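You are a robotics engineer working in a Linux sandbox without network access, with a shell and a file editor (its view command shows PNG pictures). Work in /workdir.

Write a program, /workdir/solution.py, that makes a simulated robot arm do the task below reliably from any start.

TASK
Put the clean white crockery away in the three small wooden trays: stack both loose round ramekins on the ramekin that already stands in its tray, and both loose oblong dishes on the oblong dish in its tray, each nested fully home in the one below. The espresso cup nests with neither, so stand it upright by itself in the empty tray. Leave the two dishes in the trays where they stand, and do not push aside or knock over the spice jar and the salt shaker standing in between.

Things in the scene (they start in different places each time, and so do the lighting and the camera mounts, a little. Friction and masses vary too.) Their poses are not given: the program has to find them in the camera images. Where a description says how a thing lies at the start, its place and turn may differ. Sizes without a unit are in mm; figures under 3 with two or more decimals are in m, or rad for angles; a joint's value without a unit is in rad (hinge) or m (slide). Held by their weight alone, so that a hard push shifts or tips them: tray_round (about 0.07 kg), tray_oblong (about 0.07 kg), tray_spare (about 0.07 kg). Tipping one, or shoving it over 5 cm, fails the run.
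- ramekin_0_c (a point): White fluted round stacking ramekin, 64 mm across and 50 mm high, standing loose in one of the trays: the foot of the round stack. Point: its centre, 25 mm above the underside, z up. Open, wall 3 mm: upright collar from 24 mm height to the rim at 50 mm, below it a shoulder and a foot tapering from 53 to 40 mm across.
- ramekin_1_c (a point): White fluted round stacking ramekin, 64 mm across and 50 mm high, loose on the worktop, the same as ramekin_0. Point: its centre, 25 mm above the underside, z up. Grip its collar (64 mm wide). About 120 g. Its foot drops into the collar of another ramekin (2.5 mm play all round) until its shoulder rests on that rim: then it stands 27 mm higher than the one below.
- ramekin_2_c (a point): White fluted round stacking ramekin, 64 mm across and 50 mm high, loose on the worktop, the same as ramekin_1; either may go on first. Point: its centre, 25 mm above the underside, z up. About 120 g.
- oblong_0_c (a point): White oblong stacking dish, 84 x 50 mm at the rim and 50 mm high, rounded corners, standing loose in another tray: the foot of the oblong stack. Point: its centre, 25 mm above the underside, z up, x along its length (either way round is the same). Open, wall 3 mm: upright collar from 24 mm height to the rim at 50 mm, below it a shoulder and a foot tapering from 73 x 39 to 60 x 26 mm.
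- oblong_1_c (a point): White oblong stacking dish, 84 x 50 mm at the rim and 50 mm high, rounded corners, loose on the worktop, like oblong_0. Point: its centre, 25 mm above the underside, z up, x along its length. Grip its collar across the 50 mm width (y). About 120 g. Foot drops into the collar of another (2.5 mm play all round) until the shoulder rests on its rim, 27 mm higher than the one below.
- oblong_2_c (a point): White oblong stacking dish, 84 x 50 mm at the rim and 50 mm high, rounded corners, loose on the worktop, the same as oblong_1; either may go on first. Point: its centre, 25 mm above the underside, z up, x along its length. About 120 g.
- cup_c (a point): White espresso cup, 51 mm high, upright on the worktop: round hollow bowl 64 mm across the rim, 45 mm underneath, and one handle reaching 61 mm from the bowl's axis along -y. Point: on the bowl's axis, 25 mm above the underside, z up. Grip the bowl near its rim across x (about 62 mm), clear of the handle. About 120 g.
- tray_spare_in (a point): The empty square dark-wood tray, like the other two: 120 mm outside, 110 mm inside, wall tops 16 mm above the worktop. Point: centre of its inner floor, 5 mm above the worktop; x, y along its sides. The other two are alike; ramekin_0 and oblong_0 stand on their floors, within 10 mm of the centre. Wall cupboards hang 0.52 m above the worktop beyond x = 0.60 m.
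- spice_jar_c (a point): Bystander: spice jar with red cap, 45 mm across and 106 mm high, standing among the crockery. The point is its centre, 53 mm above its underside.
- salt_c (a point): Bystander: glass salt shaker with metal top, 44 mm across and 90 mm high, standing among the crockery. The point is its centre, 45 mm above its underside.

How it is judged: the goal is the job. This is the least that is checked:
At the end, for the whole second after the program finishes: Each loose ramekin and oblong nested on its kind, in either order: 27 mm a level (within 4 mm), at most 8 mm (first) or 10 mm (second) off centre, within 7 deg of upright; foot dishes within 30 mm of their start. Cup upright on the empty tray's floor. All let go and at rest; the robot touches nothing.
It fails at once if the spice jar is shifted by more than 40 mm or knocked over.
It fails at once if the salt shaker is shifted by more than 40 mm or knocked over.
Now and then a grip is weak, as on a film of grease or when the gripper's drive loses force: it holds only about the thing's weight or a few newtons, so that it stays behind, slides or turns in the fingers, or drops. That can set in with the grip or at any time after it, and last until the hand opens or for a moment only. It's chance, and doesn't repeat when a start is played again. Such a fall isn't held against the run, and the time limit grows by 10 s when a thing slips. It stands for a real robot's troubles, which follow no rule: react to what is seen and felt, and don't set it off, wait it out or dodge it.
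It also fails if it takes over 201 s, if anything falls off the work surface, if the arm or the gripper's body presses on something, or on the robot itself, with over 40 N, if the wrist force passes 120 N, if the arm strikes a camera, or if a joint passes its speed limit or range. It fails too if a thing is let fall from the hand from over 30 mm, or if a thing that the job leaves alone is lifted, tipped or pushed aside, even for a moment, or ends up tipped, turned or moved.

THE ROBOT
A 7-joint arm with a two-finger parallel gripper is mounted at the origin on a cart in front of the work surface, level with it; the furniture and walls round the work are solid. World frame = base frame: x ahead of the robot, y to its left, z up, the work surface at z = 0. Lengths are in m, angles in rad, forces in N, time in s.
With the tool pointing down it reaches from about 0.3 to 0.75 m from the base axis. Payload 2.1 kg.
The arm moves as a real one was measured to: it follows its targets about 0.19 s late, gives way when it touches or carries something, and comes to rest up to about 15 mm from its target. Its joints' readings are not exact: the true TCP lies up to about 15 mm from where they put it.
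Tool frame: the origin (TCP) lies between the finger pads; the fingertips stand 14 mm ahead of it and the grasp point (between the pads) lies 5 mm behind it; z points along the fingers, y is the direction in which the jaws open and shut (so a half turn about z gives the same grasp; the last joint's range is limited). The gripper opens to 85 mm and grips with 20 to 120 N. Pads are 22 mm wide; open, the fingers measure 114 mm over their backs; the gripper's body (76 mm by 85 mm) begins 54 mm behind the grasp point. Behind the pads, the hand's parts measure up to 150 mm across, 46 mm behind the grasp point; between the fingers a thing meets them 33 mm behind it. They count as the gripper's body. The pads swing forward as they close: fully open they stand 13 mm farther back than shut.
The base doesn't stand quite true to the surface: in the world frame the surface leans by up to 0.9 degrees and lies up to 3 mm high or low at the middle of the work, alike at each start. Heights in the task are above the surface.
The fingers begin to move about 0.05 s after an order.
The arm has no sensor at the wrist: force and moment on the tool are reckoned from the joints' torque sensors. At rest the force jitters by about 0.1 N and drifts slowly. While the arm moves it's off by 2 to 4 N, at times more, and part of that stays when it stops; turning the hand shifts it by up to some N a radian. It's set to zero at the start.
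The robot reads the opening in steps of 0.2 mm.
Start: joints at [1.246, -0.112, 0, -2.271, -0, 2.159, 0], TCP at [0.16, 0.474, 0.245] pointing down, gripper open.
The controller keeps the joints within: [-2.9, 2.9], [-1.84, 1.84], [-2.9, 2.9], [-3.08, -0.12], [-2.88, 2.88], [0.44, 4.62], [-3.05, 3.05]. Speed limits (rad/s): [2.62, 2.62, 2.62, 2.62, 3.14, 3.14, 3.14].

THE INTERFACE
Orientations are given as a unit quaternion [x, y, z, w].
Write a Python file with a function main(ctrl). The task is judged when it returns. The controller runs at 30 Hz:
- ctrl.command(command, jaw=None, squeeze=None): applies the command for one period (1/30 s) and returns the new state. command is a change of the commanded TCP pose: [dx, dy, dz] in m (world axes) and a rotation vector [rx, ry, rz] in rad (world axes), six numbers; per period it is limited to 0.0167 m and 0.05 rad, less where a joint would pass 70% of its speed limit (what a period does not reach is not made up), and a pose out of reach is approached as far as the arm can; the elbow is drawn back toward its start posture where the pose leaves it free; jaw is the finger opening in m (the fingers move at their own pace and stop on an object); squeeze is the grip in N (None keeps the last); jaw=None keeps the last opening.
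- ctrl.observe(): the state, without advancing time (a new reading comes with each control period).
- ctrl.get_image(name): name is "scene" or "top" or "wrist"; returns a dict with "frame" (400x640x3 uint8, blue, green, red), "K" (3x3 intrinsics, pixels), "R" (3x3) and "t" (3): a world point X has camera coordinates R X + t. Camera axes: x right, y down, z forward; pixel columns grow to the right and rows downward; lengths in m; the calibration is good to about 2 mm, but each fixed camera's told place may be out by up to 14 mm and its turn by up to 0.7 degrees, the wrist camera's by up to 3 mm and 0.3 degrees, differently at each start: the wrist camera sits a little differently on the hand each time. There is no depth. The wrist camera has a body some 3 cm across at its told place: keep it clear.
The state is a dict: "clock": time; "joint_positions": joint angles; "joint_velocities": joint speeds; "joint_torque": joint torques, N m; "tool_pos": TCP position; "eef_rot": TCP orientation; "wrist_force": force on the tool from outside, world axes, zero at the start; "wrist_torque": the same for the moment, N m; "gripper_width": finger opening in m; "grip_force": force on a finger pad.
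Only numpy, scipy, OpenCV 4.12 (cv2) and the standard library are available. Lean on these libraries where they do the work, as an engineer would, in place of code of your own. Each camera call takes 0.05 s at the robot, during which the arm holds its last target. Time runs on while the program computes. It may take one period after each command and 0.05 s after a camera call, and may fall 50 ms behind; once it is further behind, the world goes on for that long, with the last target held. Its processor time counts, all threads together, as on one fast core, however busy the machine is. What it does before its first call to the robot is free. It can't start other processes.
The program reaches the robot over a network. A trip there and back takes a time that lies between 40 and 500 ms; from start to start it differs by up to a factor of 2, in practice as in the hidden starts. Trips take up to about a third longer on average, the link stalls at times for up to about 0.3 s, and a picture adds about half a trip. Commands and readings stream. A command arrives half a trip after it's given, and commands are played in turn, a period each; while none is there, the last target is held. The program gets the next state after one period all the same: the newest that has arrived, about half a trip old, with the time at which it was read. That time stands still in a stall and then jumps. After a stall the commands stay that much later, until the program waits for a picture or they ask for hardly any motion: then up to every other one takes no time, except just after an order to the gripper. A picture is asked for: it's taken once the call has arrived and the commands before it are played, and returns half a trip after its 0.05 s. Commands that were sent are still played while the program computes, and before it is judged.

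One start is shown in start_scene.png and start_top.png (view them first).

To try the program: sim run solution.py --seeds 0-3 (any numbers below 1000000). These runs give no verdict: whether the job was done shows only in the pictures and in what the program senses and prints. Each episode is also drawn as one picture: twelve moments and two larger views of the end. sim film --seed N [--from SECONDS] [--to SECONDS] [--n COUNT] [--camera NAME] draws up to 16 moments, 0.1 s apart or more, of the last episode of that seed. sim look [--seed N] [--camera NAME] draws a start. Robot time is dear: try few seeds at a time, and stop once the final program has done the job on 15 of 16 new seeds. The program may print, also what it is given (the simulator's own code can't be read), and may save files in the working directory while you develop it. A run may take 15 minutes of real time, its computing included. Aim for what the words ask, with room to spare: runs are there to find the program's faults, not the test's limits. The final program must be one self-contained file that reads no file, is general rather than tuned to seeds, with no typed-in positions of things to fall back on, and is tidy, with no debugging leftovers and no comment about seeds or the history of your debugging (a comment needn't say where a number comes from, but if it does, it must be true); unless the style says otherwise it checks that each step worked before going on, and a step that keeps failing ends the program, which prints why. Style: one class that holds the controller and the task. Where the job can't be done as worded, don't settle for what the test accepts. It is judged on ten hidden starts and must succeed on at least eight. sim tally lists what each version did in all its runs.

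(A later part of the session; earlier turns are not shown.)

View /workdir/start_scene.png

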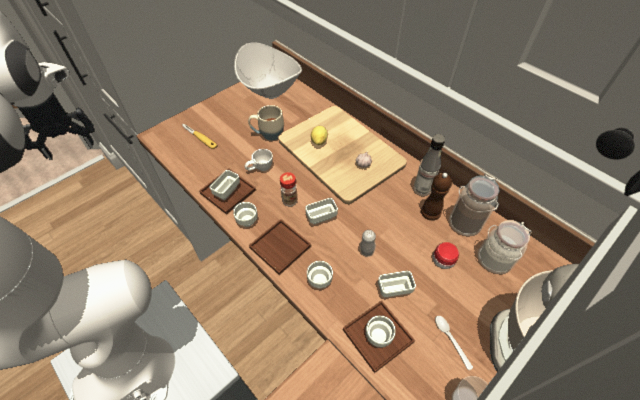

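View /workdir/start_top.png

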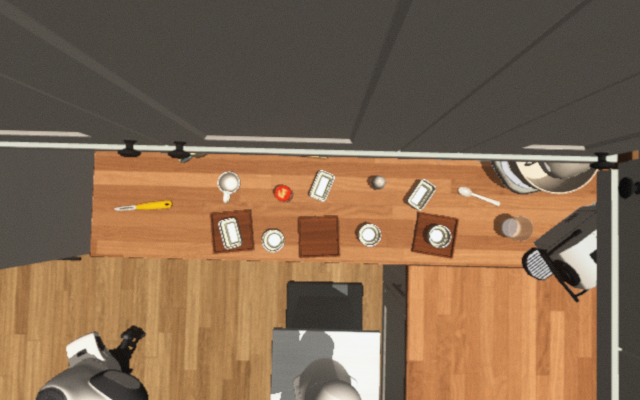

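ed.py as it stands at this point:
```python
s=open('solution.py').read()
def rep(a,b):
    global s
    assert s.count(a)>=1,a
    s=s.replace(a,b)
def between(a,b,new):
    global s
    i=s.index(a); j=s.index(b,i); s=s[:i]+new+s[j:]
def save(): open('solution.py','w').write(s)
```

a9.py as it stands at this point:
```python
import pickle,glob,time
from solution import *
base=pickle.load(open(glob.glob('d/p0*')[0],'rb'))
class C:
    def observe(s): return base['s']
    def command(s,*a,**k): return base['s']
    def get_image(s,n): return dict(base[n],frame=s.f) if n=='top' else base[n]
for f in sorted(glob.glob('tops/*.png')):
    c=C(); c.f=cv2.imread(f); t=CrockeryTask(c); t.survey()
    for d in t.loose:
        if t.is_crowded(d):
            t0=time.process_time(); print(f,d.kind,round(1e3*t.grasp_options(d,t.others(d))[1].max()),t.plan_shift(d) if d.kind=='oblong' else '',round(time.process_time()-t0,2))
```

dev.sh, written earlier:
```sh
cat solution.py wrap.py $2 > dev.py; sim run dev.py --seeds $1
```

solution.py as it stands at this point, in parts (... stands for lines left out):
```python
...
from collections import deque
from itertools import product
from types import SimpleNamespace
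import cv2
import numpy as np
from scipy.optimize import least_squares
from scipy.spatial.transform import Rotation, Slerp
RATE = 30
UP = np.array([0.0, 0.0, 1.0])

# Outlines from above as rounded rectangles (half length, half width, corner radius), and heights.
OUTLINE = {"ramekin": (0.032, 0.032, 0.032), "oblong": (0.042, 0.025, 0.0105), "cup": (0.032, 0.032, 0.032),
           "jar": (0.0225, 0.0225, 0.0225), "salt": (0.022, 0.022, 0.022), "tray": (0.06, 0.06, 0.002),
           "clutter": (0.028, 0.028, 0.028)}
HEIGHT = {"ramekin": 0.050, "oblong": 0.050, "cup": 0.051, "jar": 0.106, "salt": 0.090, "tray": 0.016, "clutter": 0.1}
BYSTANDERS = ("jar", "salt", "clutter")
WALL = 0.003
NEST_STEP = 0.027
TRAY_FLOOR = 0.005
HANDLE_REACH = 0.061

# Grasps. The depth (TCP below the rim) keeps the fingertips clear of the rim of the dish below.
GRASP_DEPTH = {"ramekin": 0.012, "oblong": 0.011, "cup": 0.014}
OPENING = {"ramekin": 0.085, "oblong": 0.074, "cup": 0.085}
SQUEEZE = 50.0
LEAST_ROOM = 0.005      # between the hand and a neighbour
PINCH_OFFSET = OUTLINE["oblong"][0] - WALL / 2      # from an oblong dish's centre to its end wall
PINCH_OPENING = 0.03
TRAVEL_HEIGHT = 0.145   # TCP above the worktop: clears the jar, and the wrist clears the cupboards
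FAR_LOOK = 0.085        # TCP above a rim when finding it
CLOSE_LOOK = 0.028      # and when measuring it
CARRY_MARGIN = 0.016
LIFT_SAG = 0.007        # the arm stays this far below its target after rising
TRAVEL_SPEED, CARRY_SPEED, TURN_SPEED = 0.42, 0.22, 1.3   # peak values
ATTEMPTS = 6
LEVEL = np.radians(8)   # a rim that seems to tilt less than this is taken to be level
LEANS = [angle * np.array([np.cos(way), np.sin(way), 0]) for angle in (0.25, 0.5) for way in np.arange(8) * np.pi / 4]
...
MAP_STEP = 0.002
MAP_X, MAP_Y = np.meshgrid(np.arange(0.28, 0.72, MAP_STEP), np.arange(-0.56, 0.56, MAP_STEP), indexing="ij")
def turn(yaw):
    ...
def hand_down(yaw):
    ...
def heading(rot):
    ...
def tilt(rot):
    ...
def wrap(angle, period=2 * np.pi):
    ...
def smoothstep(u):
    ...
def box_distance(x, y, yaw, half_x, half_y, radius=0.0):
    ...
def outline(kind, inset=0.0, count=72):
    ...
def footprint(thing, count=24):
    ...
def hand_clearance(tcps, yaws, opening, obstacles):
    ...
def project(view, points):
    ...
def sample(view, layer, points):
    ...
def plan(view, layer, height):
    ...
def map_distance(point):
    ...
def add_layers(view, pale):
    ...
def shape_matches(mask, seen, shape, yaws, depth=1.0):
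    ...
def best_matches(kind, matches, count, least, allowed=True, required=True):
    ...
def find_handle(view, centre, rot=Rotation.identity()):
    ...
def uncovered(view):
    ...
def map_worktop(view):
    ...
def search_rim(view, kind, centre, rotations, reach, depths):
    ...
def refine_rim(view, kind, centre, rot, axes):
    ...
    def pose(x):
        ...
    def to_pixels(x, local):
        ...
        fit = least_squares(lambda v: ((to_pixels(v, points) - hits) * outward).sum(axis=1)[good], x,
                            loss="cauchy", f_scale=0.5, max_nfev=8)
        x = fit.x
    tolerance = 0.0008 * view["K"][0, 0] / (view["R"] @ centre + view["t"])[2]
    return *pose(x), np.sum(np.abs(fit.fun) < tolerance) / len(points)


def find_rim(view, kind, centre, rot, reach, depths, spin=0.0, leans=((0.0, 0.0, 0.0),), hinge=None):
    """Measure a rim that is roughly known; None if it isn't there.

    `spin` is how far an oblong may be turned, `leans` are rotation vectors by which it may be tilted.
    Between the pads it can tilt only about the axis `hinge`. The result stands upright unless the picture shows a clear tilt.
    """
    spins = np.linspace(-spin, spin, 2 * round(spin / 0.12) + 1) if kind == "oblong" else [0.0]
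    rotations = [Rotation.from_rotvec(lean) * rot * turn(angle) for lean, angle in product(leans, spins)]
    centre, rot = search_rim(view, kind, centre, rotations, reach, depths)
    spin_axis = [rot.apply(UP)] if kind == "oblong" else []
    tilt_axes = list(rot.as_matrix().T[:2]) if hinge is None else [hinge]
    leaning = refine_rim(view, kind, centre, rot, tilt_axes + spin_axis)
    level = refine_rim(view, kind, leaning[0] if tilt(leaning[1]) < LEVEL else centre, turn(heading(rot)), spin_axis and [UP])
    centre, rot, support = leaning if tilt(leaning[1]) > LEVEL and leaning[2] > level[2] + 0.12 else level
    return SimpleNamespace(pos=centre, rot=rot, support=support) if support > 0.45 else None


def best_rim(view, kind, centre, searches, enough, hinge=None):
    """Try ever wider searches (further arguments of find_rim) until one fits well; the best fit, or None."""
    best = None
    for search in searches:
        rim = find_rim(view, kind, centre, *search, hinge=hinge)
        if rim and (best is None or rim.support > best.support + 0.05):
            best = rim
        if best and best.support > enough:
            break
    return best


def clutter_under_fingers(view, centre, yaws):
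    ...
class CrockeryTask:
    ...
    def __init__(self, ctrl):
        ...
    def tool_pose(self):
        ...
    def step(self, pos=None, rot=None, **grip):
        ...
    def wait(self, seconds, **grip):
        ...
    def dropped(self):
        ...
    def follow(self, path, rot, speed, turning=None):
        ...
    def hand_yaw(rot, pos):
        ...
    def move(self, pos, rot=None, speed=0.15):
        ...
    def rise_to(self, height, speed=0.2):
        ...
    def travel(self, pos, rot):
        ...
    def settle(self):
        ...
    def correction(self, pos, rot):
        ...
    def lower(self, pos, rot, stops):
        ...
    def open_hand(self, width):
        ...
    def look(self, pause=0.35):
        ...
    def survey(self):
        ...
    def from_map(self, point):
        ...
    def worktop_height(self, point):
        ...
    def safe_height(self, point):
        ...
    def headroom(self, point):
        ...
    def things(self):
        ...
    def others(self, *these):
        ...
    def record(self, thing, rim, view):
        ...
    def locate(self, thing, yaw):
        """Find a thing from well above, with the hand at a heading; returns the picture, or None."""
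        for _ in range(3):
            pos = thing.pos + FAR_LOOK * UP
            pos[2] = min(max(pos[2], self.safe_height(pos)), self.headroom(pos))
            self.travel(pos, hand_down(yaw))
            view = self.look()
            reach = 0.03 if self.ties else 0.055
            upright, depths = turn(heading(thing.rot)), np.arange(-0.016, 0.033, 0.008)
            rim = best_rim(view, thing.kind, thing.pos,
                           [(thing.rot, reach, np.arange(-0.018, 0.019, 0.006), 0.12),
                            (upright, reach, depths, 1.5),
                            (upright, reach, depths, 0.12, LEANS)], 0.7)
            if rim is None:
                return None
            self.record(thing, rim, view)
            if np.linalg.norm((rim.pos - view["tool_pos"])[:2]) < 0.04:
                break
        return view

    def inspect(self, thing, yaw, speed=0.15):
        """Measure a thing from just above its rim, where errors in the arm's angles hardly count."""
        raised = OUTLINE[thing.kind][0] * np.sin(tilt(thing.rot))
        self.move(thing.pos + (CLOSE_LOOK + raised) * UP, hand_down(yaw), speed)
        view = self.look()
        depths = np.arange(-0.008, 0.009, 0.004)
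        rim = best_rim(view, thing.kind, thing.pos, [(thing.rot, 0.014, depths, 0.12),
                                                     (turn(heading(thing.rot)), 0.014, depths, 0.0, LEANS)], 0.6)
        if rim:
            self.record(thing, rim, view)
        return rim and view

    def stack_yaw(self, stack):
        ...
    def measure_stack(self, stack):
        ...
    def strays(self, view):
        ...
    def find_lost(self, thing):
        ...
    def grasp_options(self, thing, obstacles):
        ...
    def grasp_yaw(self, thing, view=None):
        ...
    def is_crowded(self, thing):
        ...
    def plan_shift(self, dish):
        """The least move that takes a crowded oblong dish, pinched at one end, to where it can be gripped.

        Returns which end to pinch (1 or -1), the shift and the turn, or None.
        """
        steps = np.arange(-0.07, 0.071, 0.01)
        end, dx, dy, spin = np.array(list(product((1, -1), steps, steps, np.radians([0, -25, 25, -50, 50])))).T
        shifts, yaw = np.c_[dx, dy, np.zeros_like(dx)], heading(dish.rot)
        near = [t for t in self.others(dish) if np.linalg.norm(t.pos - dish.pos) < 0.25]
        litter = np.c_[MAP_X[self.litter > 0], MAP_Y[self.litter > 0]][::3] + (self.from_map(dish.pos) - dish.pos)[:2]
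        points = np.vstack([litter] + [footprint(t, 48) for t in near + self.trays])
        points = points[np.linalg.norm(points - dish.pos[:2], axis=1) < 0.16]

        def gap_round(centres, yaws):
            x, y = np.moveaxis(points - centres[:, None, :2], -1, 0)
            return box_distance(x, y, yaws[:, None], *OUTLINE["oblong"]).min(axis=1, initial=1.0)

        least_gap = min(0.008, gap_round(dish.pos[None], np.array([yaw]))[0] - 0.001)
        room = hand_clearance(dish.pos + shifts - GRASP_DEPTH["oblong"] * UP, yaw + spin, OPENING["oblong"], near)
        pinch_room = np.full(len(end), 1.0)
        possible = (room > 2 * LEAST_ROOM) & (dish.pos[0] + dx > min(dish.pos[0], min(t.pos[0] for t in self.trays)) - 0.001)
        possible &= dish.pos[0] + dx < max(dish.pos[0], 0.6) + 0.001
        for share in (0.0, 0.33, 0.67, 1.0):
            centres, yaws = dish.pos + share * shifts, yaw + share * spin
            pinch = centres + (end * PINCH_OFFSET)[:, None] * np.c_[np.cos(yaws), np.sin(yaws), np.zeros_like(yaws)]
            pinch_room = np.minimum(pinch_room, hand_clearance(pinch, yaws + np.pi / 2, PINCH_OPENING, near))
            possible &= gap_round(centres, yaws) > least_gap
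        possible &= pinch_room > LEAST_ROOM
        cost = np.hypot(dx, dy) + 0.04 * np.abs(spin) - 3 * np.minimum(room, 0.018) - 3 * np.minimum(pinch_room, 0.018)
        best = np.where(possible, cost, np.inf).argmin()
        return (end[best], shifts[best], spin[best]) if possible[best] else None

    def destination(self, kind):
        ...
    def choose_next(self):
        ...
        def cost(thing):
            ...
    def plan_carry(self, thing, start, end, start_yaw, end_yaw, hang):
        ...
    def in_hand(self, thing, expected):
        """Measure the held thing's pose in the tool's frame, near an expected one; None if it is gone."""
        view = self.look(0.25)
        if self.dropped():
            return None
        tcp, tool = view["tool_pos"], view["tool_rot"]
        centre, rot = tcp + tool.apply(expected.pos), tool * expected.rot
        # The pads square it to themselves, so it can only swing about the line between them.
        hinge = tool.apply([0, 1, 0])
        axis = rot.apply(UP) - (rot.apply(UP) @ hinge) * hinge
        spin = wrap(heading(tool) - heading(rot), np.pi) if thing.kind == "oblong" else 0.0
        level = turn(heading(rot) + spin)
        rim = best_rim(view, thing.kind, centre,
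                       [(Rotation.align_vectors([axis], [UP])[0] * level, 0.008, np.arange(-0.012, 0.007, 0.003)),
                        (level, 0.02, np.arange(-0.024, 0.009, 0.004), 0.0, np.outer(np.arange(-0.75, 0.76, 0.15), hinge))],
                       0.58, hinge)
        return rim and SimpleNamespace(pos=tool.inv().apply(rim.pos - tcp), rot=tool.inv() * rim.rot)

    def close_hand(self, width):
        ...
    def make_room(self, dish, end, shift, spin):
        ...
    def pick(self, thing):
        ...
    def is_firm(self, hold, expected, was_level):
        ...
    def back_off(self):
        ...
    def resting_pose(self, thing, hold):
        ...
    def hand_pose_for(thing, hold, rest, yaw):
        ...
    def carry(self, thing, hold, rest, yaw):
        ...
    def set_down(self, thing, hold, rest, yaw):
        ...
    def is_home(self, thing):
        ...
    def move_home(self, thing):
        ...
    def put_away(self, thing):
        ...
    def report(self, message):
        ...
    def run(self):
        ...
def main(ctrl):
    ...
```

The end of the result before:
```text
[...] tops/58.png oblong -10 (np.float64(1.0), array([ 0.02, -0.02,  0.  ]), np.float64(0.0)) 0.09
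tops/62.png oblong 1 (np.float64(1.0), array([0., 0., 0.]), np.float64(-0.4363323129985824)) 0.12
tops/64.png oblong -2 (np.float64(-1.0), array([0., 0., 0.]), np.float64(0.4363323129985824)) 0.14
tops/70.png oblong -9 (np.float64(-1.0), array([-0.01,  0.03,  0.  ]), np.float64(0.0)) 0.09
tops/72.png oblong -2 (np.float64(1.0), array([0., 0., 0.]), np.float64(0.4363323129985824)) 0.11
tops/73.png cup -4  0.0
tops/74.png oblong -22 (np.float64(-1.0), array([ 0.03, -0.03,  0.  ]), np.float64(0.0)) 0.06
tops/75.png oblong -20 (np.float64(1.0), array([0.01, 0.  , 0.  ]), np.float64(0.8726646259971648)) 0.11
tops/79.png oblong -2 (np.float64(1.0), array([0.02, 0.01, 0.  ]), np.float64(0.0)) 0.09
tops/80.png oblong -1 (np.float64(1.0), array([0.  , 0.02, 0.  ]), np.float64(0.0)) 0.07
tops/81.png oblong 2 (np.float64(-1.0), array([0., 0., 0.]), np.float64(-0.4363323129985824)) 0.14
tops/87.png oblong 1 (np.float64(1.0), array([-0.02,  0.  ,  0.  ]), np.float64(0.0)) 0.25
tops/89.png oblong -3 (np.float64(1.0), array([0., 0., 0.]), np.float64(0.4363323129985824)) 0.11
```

```bash
cd /workdir; python3 - <<'E'
from ed import *
rep('leans=((0.0, 0.0, 0.0),), hinge=None):','leans=((0.0, 0.0, 0.0),), hinges=None):')
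rep('Between the pads it can tilt only about the axis `hinge`. The result stands upright','`hinges`, if given, are the only axes it can tilt about. The result stands upright')
rep('''    tilt_axes = list(rot.as_matrix().T[:2]) if hinge is None else [hinge]
''','''    tilt_axes = list(rot.as_matrix().T[:2]) if hinges is None else hinges
''')
rep('enough, hinge=None):','enough, hinges=None):'); rep('hinge=hinge)','hinges=hinges)'); rep('0.58, hinge)','0.58, [hinge])')
between('''            rim = best_rim(view, thing.kind, thing.pos,
                           [(thing.rot, reach''','''            if rim is None:''','''            searches = [(thing.rot, reach, np.arange(-0.018, 0.019, 0.006), 0.12), (upright, reach, depths, 1.5)]
            if thing.mapped is None:
                rim = best_rim(view, thing.kind, thing.pos, searches + [(upright, reach, depths, 0.12, LEANS)], 0.7)
            else:       # not yet touched, so it stands level
                rim = best_rim(view, thing.kind, thing.pos, searches, 0.6, hinges=[])
''')
save()
E
bash dev.sh 12,74,75,16
```

```text
seed 12: ran (110.92 s, 1.34 s of it while the program computed)
  peaks (forces smoothed over 0.04 s; joint_speed as a share of its limit): {'wrist_N': 11.24, 'joint_speed': 0.49}
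  printed:
      16.3 s    grasp miss [ 2.  -0.7 -2.3]
      18.1 s    hold [ 1.2  0.2 -9.6] expected [ 1.9  0.6 -9.7] 57
      24.1 s    seat [0.5 0.2 0.4]
      26.2 s    placed [ 0.5 -0.4  0.8] 0.0
      26.2 s  ramekin put away
      32.8 s    grasp miss [ 0.6  1.5 -1.5]
      34.8 s    hold [ -1.4   0.2 -10.9] expected [  0.4  -1.6 -10.5] 57
      43.4 s    seat [ 1.4 -1.7  1.7]
      45.7 s    placed [-0.4  0.4  1. ] 0.0
      45.7 s  ramekin put away
      52.4 s    grasp miss [ 0.3  0.1 -2.6]
      54.2 s    hold [  1.    0.9 -10.2] expected [  0.    0.3 -11.4] 54
      60.5 s    seat [-1.5 -2.2 -1. ]
      62.7 s    placed [ 2.3  7.  -0.4] 0.0
      62.7 s  cup put away
      69.1 s    grasp miss [ 1.2 -2.  -2.2]
      71.0 s    hold [-1.7  0.1 -7.8] expected [-1.4  1.8 -8.9] 54
      77.6 s    seat [ 1.7 -0.2  0.5]
      79.8 s    placed [ 1.5 -1.1 -0.7] 0.0
      79.8 s  oblong put away
      82.7 s  an oblong dish is hemmed in: moving it into the open first
      98.1 s    grasp miss [ 0.9 -0.8 -1.7]
      99.9 s    hold [ 0.3  0.2 -9.1] expected [-0.6  0.9 -9.3] 55
     106.9 s    seat [3.7 1.  2.1]
     109.2 s    placed [0.4 0.2 0.7] 0.0
     109.2 s  oblong put away
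     109.3 s  all crockery is put away
    /workdir/d/r224488331.pkl trip 0.21000000000000002 supports [0.99, 1.0, 0.76, 0.94, 0.83, 0.94, 0.97, 0.85, 0.9, 0.81, 0.93, 0.89, 0.97, 0.92, 0.9, 0.92, 0.72, 0.71, 0.92, 0.85, 0.96, 0.78, 0.75, 0.92, 0.83, 0.82, 0.99, 0.72, 0.72, 0.93] cpu 1.6
seed 74: ran (114.64 s, 1.41 s of it while the program computed)
  peaks (forces smoothed over 0.04 s; joint_speed as a share of its limit): {'wrist_N': 11.31, 'joint_speed': 0.59}
  printed:
      17.3 s    grasp miss [ 1.9 -0.7 -2.2]
      19.1 s    hold [  1.   -0.8 -10.8] expected [  1.9   0.3 -11.8] 54
      26.8 s    seat [-2.2 -0.5 -4.6]
      29.1 s    placed [-10.3  -5.9  -3.6] 0.0
      29.1 s  cup put away
      35.1 s    grasp miss [ 1.6  0.7 -1.7]
      37.1 s    hold [-0.  -0.1 -9.8] expected [  1.4  -0.7 -10.4] 56
      44.0 s    seat [ 0.3 -0.1  0.3]
      46.4 s    placed [ 0.6 -0.4  0.9] 0.0
      46.4 s  ramekin put away
      52.8 s    grasp miss [ 3.2 -0.2 -2.3]
      54.8 s    hold [ 1.3 -0.3 -7.8] expected [ 0.3 -3.1 -9.8] 57
      62.7 s    seat [ 4.2  0.1 -1.9]
      65.0 s    placed [-1.2  0.5 -0.1] 0.0
      65.0 s  ramekin put away
      67.1 s  an oblong dish is hemmed in: moving it into the open first
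      82.9 s    grasp miss [ 1.1  1.4 -1.9]
      84.8 s    hold [ 1.5 -0.2 -7.4] expected [ 1.6 -0.6 -9.1] 55
      93.9 s    seat [ 0.5 -0.4 -1. ]
      96.2 s    placed [ 1.3 -1.1  0.3] 0.0
      96.2 s  oblong put away
     102.0 s    grasp miss [ 1.7 -0.7 -1.4]
     103.9 s    hold [ 0.1 -0.2 -8.2] expected [ 1.4 -1.  -9.6] 44
     110.7 s    seat [ 0.3 -0.9 -0.6]
     112.9 s    placed [ 0.9 -0.2  0.4] 0.0
     112.9 s  oblong put away
     113.1 s  all crockery is put away
    /workdir/d/r224452990.pkl trip 0.25668 supports [0.88, 0.92, 0.79, 0.97, 0.92, 0.89, 0.64, 0.74, 0.99, 0.92, 0.93, 0.86, 0.85, 0.9, 0.72, 0.83, 0.78, 0.81, 0.92, 1.0, 0.97, 1.0, 0.69, 0.68, 0.94, 0.81, 0.96, 0.68, 0.69, 0.93] cpu 1.6
seed 75: ran (105.47 s, 2.42 s of it while the program computed)
  peaks (forces smoothed over 0.04 s; joint_speed as a share of its limit): {'wrist_N': 10.47, 'joint_speed': 0.58}
  printed:
      15.7 s    grasp miss [ 2.9 -0.6 -2.4]
      17.4 s    hold [ 1.4  1.2 -9.3] expected [ 2.8  0.5 -9.6] 57
      23.2 s    seat [ 0.6 -0.   0.7]
      25.3 s    placed [ 0.4 -0.5  1.3] 0.0
      25.3 s  ramekin put away
      31.4 s    grasp miss [ 1.5  1.  -1.8]
      33.1 s    hold [ -0.5   1.3 -10.7] expected [  1.3  -1.1 -10.2] 57
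      40.6 s    seat [ 1.9 -0.7  1.1]
      43.0 s    placed [-0.8  0.7  0.4] 0.0
      43.0 s  ramekin put away
      48.5 s    grasp miss [ 1.2 -0.3 -1.7]
      50.3 s    hold [ 1.   1.2 -8.5] expected [ 0.8  0.8 -9.3] 25
      56.3 s    seat [ 1.3 -0.  -0.5]
      58.5 s    placed [1.  0.  0.2] 0.0
      58.5 s  oblong put away
      64.3 s    grasp miss [ 1.4  1.6 -2.2]
      66.0 s    hold [ -1.9   0.7 -11.7] expected [ -0.4  -1.9 -11.8] 54
      72.3 s    seat [-1.8 -3.4 -2.2]
      74.4 s    placed [-7.2  4.8 -2.6] 0.0
      74.4 s  cup put away
      77.3 s  an oblong dish is hemmed in: moving it into the open first
      93.7 s    grasp miss [ 0.  -1.2 -1.9]
      95.5 s    hold [-1.3  1.3 -7.6] expected [-0.6  1.1 -9.1] 55
     101.6 s    seat [ 1.  -0.7 -0.1]
     103.8 s    placed [ 0.6 -0.6  0.7] 0.0
     103.8 s  oblong put away
     104.0 s  all crockery is put away
    /workdir/d/r224590058.pkl trip 0.17332 supports [0.92, 0.97, 0.76, 0.88, 0.79, 0.9, 0.93, 0.93, 0.92, 0.78, 0.89, 0.93, 0.96, 0.93, 0.71, 1.0, 0.78, 0.76, 0.94, 0.93, 0.94, 0.86, 0.9, 0.93, 0.89, 0.69, 0.69, 0.71, 0.97, 0.86, 0.83, 0.94] cpu 3.3
seed 16: ran (102.73 s, 1.22 s of it while the program computed)
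  peaks (forces smoothed over 0.04 s; joint_speed as a share of its limit): {'wrist_N': 10.87, 'joint_speed': 0.48}
  printed:
      17.6 s    grasp miss [ 2.3  1.  -2.5]
      19.5 s    hold [-0.2  0.4 -9.1] expected [ 1.3 -2.  -9.5] 57
      27.7 s    seat [ 1.2 -0.2  2.3]
      30.1 s    placed [2.1 0.  1.5] 0.0
      30.1 s  ramekin put away
      36.5 s    grasp miss [ 0.1  0.5 -1.8]
      38.6 s    hold [  0.1   0.1 -10.7] expected [  0.1  -0.6 -12.2] 54
      44.9 s    seat [-1.6 -2.8  1.7]
      47.6 s    placed [ 6.6  7.  -1.5] 0.0
      47.6 s  cup put away
      53.4 s    grasp miss [ 0.9  0.3 -2.4]
      55.4 s    hold [ -0.4   0.5 -10.1] expected [ 0.7  0.5 -9.6] 57
      64.2 s    seat [ 1.7 -0.4  0.5]
      66.6 s    placed [-0.6 -0.2  0.7] 0.0
      66.6 s  ramekin put away
      72.2 s    grasp miss [ 0.8 -0.1 -1.7]
      74.2 s    hold [ 0.9  0.4 -8.1] expected [ 0.6  0.4 -9.3] 54
      80.7 s    seat [1.7 0.  0.2]
      83.1 s    placed [ 1.5 -0.7  0.4] 0.0
      83.1 s  oblong put away
      89.1 s    grasp miss [ 1.  -1.4 -2.4]
      91.0 s    hold [-0.5  0.4 -7.9] expected [-1.   1.4 -8.6] 55
      98.5 s    seat [2.2 0.3 0.1]
     101.0 s    placed [ 0.4 -0.2  0.9] 0.0
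     101.0 s  oblong put away
     101.2 s  all crockery is put away
    /workdir/d/r224380002.pkl trip 0.27332 supports [0.94, 0.97, 0.81, 0.9, 0.82, 0.93, 0.97, 0.94, 0.88, 0.94, 0.82, 0.58, 0.62, 0.88, 0.89, 0.93, 0.96, 0.99, 0.93, 0.82, 0.99, 0.86, 0.79, 0.93, 0.86, 0.99, 0.92, 0.88, 0.89] cpu 1.4
seed 12 drawn, picture: /workdir/pics/film_20_12.png
seed 16 drawn, picture: /workdir/pics/film_20_16.png
seed 74 drawn, picture: /workdir/pics/film_20_74.png
seed 75 drawn, picture: /workdir/pics/film_20_75.png
4 run
```

```bash
cd /workdir; p=$(sim film --seed 74 --from 67 --to 86 --n 12 --camera wrist | awk '{print $2}'); cp $p a.png; python3 - <<'E'
import pickle,glob,numpy as np,cv2
for f in sorted(glob.glob('d/r*.pkl')):
    log=pickle.load(open(f,'rb'))[0]
    t=np.array([l[2]['clock'] for l in log]);g=np.array([l[2]['grip_force'] for l in log]);w=np.array([l[2]['gripper_width'] for l in log])
    on=np.flatnonzero(np.diff((g>.5).astype(int)))
    for a,b in zip(on[::2],on[1::2]):
        seg=g[a+4:b-2]
        if len(seg) and seg.min()<48: print(f,round(t[a],1),round(w[a+5]*1e3,1),np.round(g[a:b][[*range(1,16),*range(16,b-a,15)]] if b-a>17 else g[a:b]).astype(int).tolist())
ims=[cv2.imread(f'pics/film_20_{s}.png')[675:] for s in (12,16,74,75)]
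cv2.imwrite('m.png',np.vstack(ims))
E
```

View /workdir/a.png

View /workdir/m.png

```text
d/r220752521.pkl 29.8 60.3 [54, 54, 54, 54, 54, 52, 52, 29, 24, 22, 22, 22, 21, 21, 21, 21, 54, 54, 54, 54, 54, 54, 54, 54, 54, 54, 54, 55]
d/r220785762.pkl 27.2 62.2 [57, 57, 57, 57, 57, 56, 56, 46, 16, 16, 15, 15, 15, 15, 15, 15, 15, 15, 15, 15]
d/r220826415.pkl 46.9 62.4 [57, 57, 57, 57, 57, 57, 58, 58, 58, 58, 58, 58, 58, 58, 58, 58, 57, 57, 57, 57, 57, 57, 57, 30, 30, 30, 30, 30, 30, 30, 30, 30, 30, 30, 30]
d/r221249907.pkl 12.5 48.7 [7, 54, 54, 54, 54, 54, 54, 54, 53, 53, 42, 35, 34, 33, 33, 33, 33, 33, 33, 33, 33, 33, 33, 33, 33, 33, 33, 33, 33, 33]
d/r222863241.pkl 49.8 48.9 [17, 54, 54, 54, 54, 60, 60, 26, 18, 16, 16, 16, 16, 16, 16, 16, 15, 15, 15]
d/r222863241.pkl 58.5 48.9 [49, 54, 54, 54, 54, 54, 61, 60, 25, 18, 18, 17, 17, 17, 17, 17, 17, 17, 17]
d/r222897381.pkl 19.1 48.9 [11, 54, 54, 54, 54, 54, 54, 56, 55, 55, 55, 55, 55, 55, 55, 55, 54, 55, 35, 35, 35, 35, 35, 35, 35, 35, 35, 35, 35, 35, 35, 34, 34]
d/r222967262.pkl 35.8 85.0 [4, 6, 3, 4, 5, 5, 6, 6, 7, 7, 7, 7, 7, 8, 8, 8, 7, 7]
d/r222967262.pkl 42.2 85.0 [7, 5, 3, 5, 5, 5, 5, 6, 6, 6, 6, 6, 6, 6, 6, 6, 6, 3]
d/r224452990.pkl 102.4 48.9 [1, 54, 54, 54, 54, 54, 55, 55, 55, 55, 55, 55, 55, 55, 48, 44, 44, 44, 44, 44, 44, 44, 44, 44, 44, 44, 44, 44, 44, 44]
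d/r224590058.pkl 49.0 48.9 [12, 54, 54, 54, 54, 54, 55, 55, 33, 27, 26, 26, 25, 25, 25, 25, 25, 25, 25, 25, 25, 25, 25, 25, 25, 25, 25, 26, 26]
```

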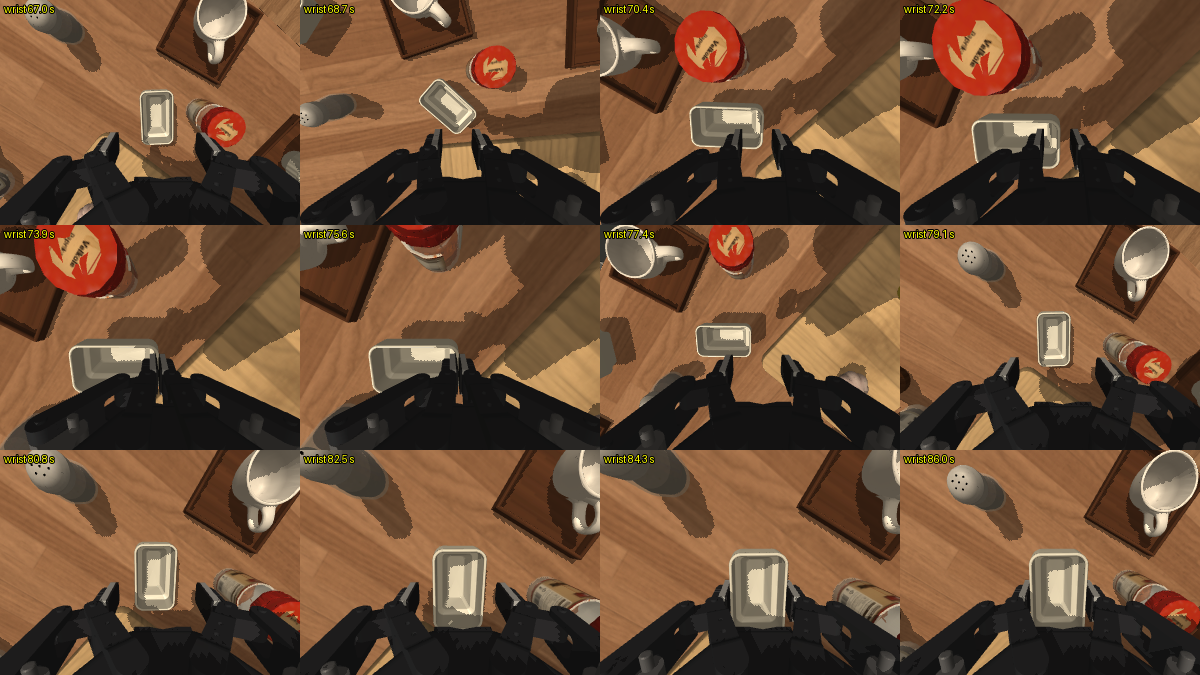

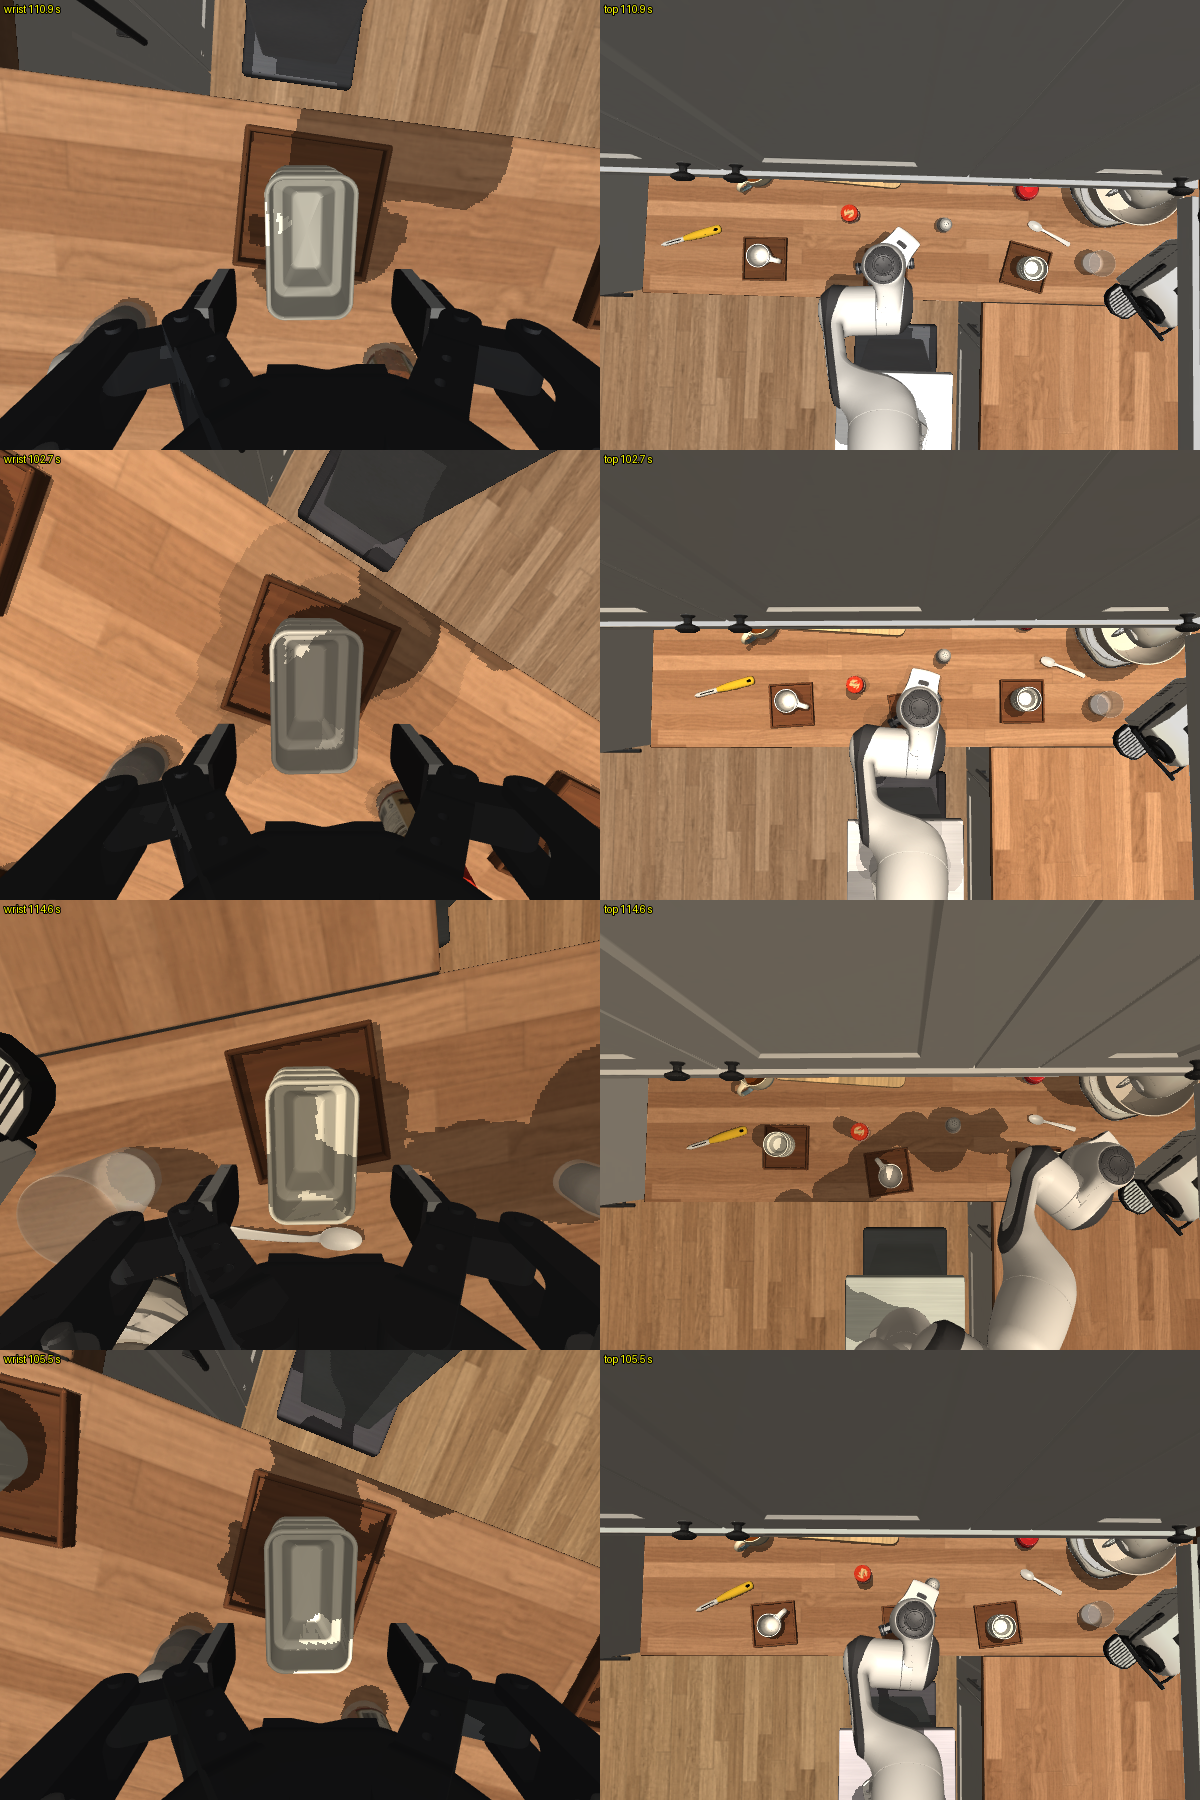

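```bash
cd /workdir; python3 - <<'E'
from ed import *
rep('''        possible &= dish.pos[0] + dx < max(dish.pos[0], 0.6) + 0.001
''','''        back = dish.pos[0] + dx + 0.042 * np.abs(np.cos(yaw + spin)) + 0.025 * np.abs(np.sin(yaw + spin))
        possible &= back < max(footprint(dish)[:, 0].max() + 0.01, CUPBOARD_FRONT)       # what lies beyond is out of sight
''')
rep('WALL = 0.003\n','CUPBOARD_FRONT = 0.6\nWALL = 0.003\n')
save()
E
cat >> a9.py <<'E'
    for s in t.stacks.values():
        r=hand_clearance(s.pos+(.027-.012)*UP,[t.stack_yaw(s)],OPENING[s.kind],t.others(s))[0]
        if r<.015:
            o=min(t.others(s),key=lambda o:hand_clearance(s.pos+(.027-.012)*UP,[t.stack_yaw(s)],OPENING[s.kind],[o])[0]); print('   STACK',f,s.kind,round(r*1e3),o.kind,np.round((o.pos-s.pos)*1e3))
E
python3 a9.py | grep -E "None|STACK"
```

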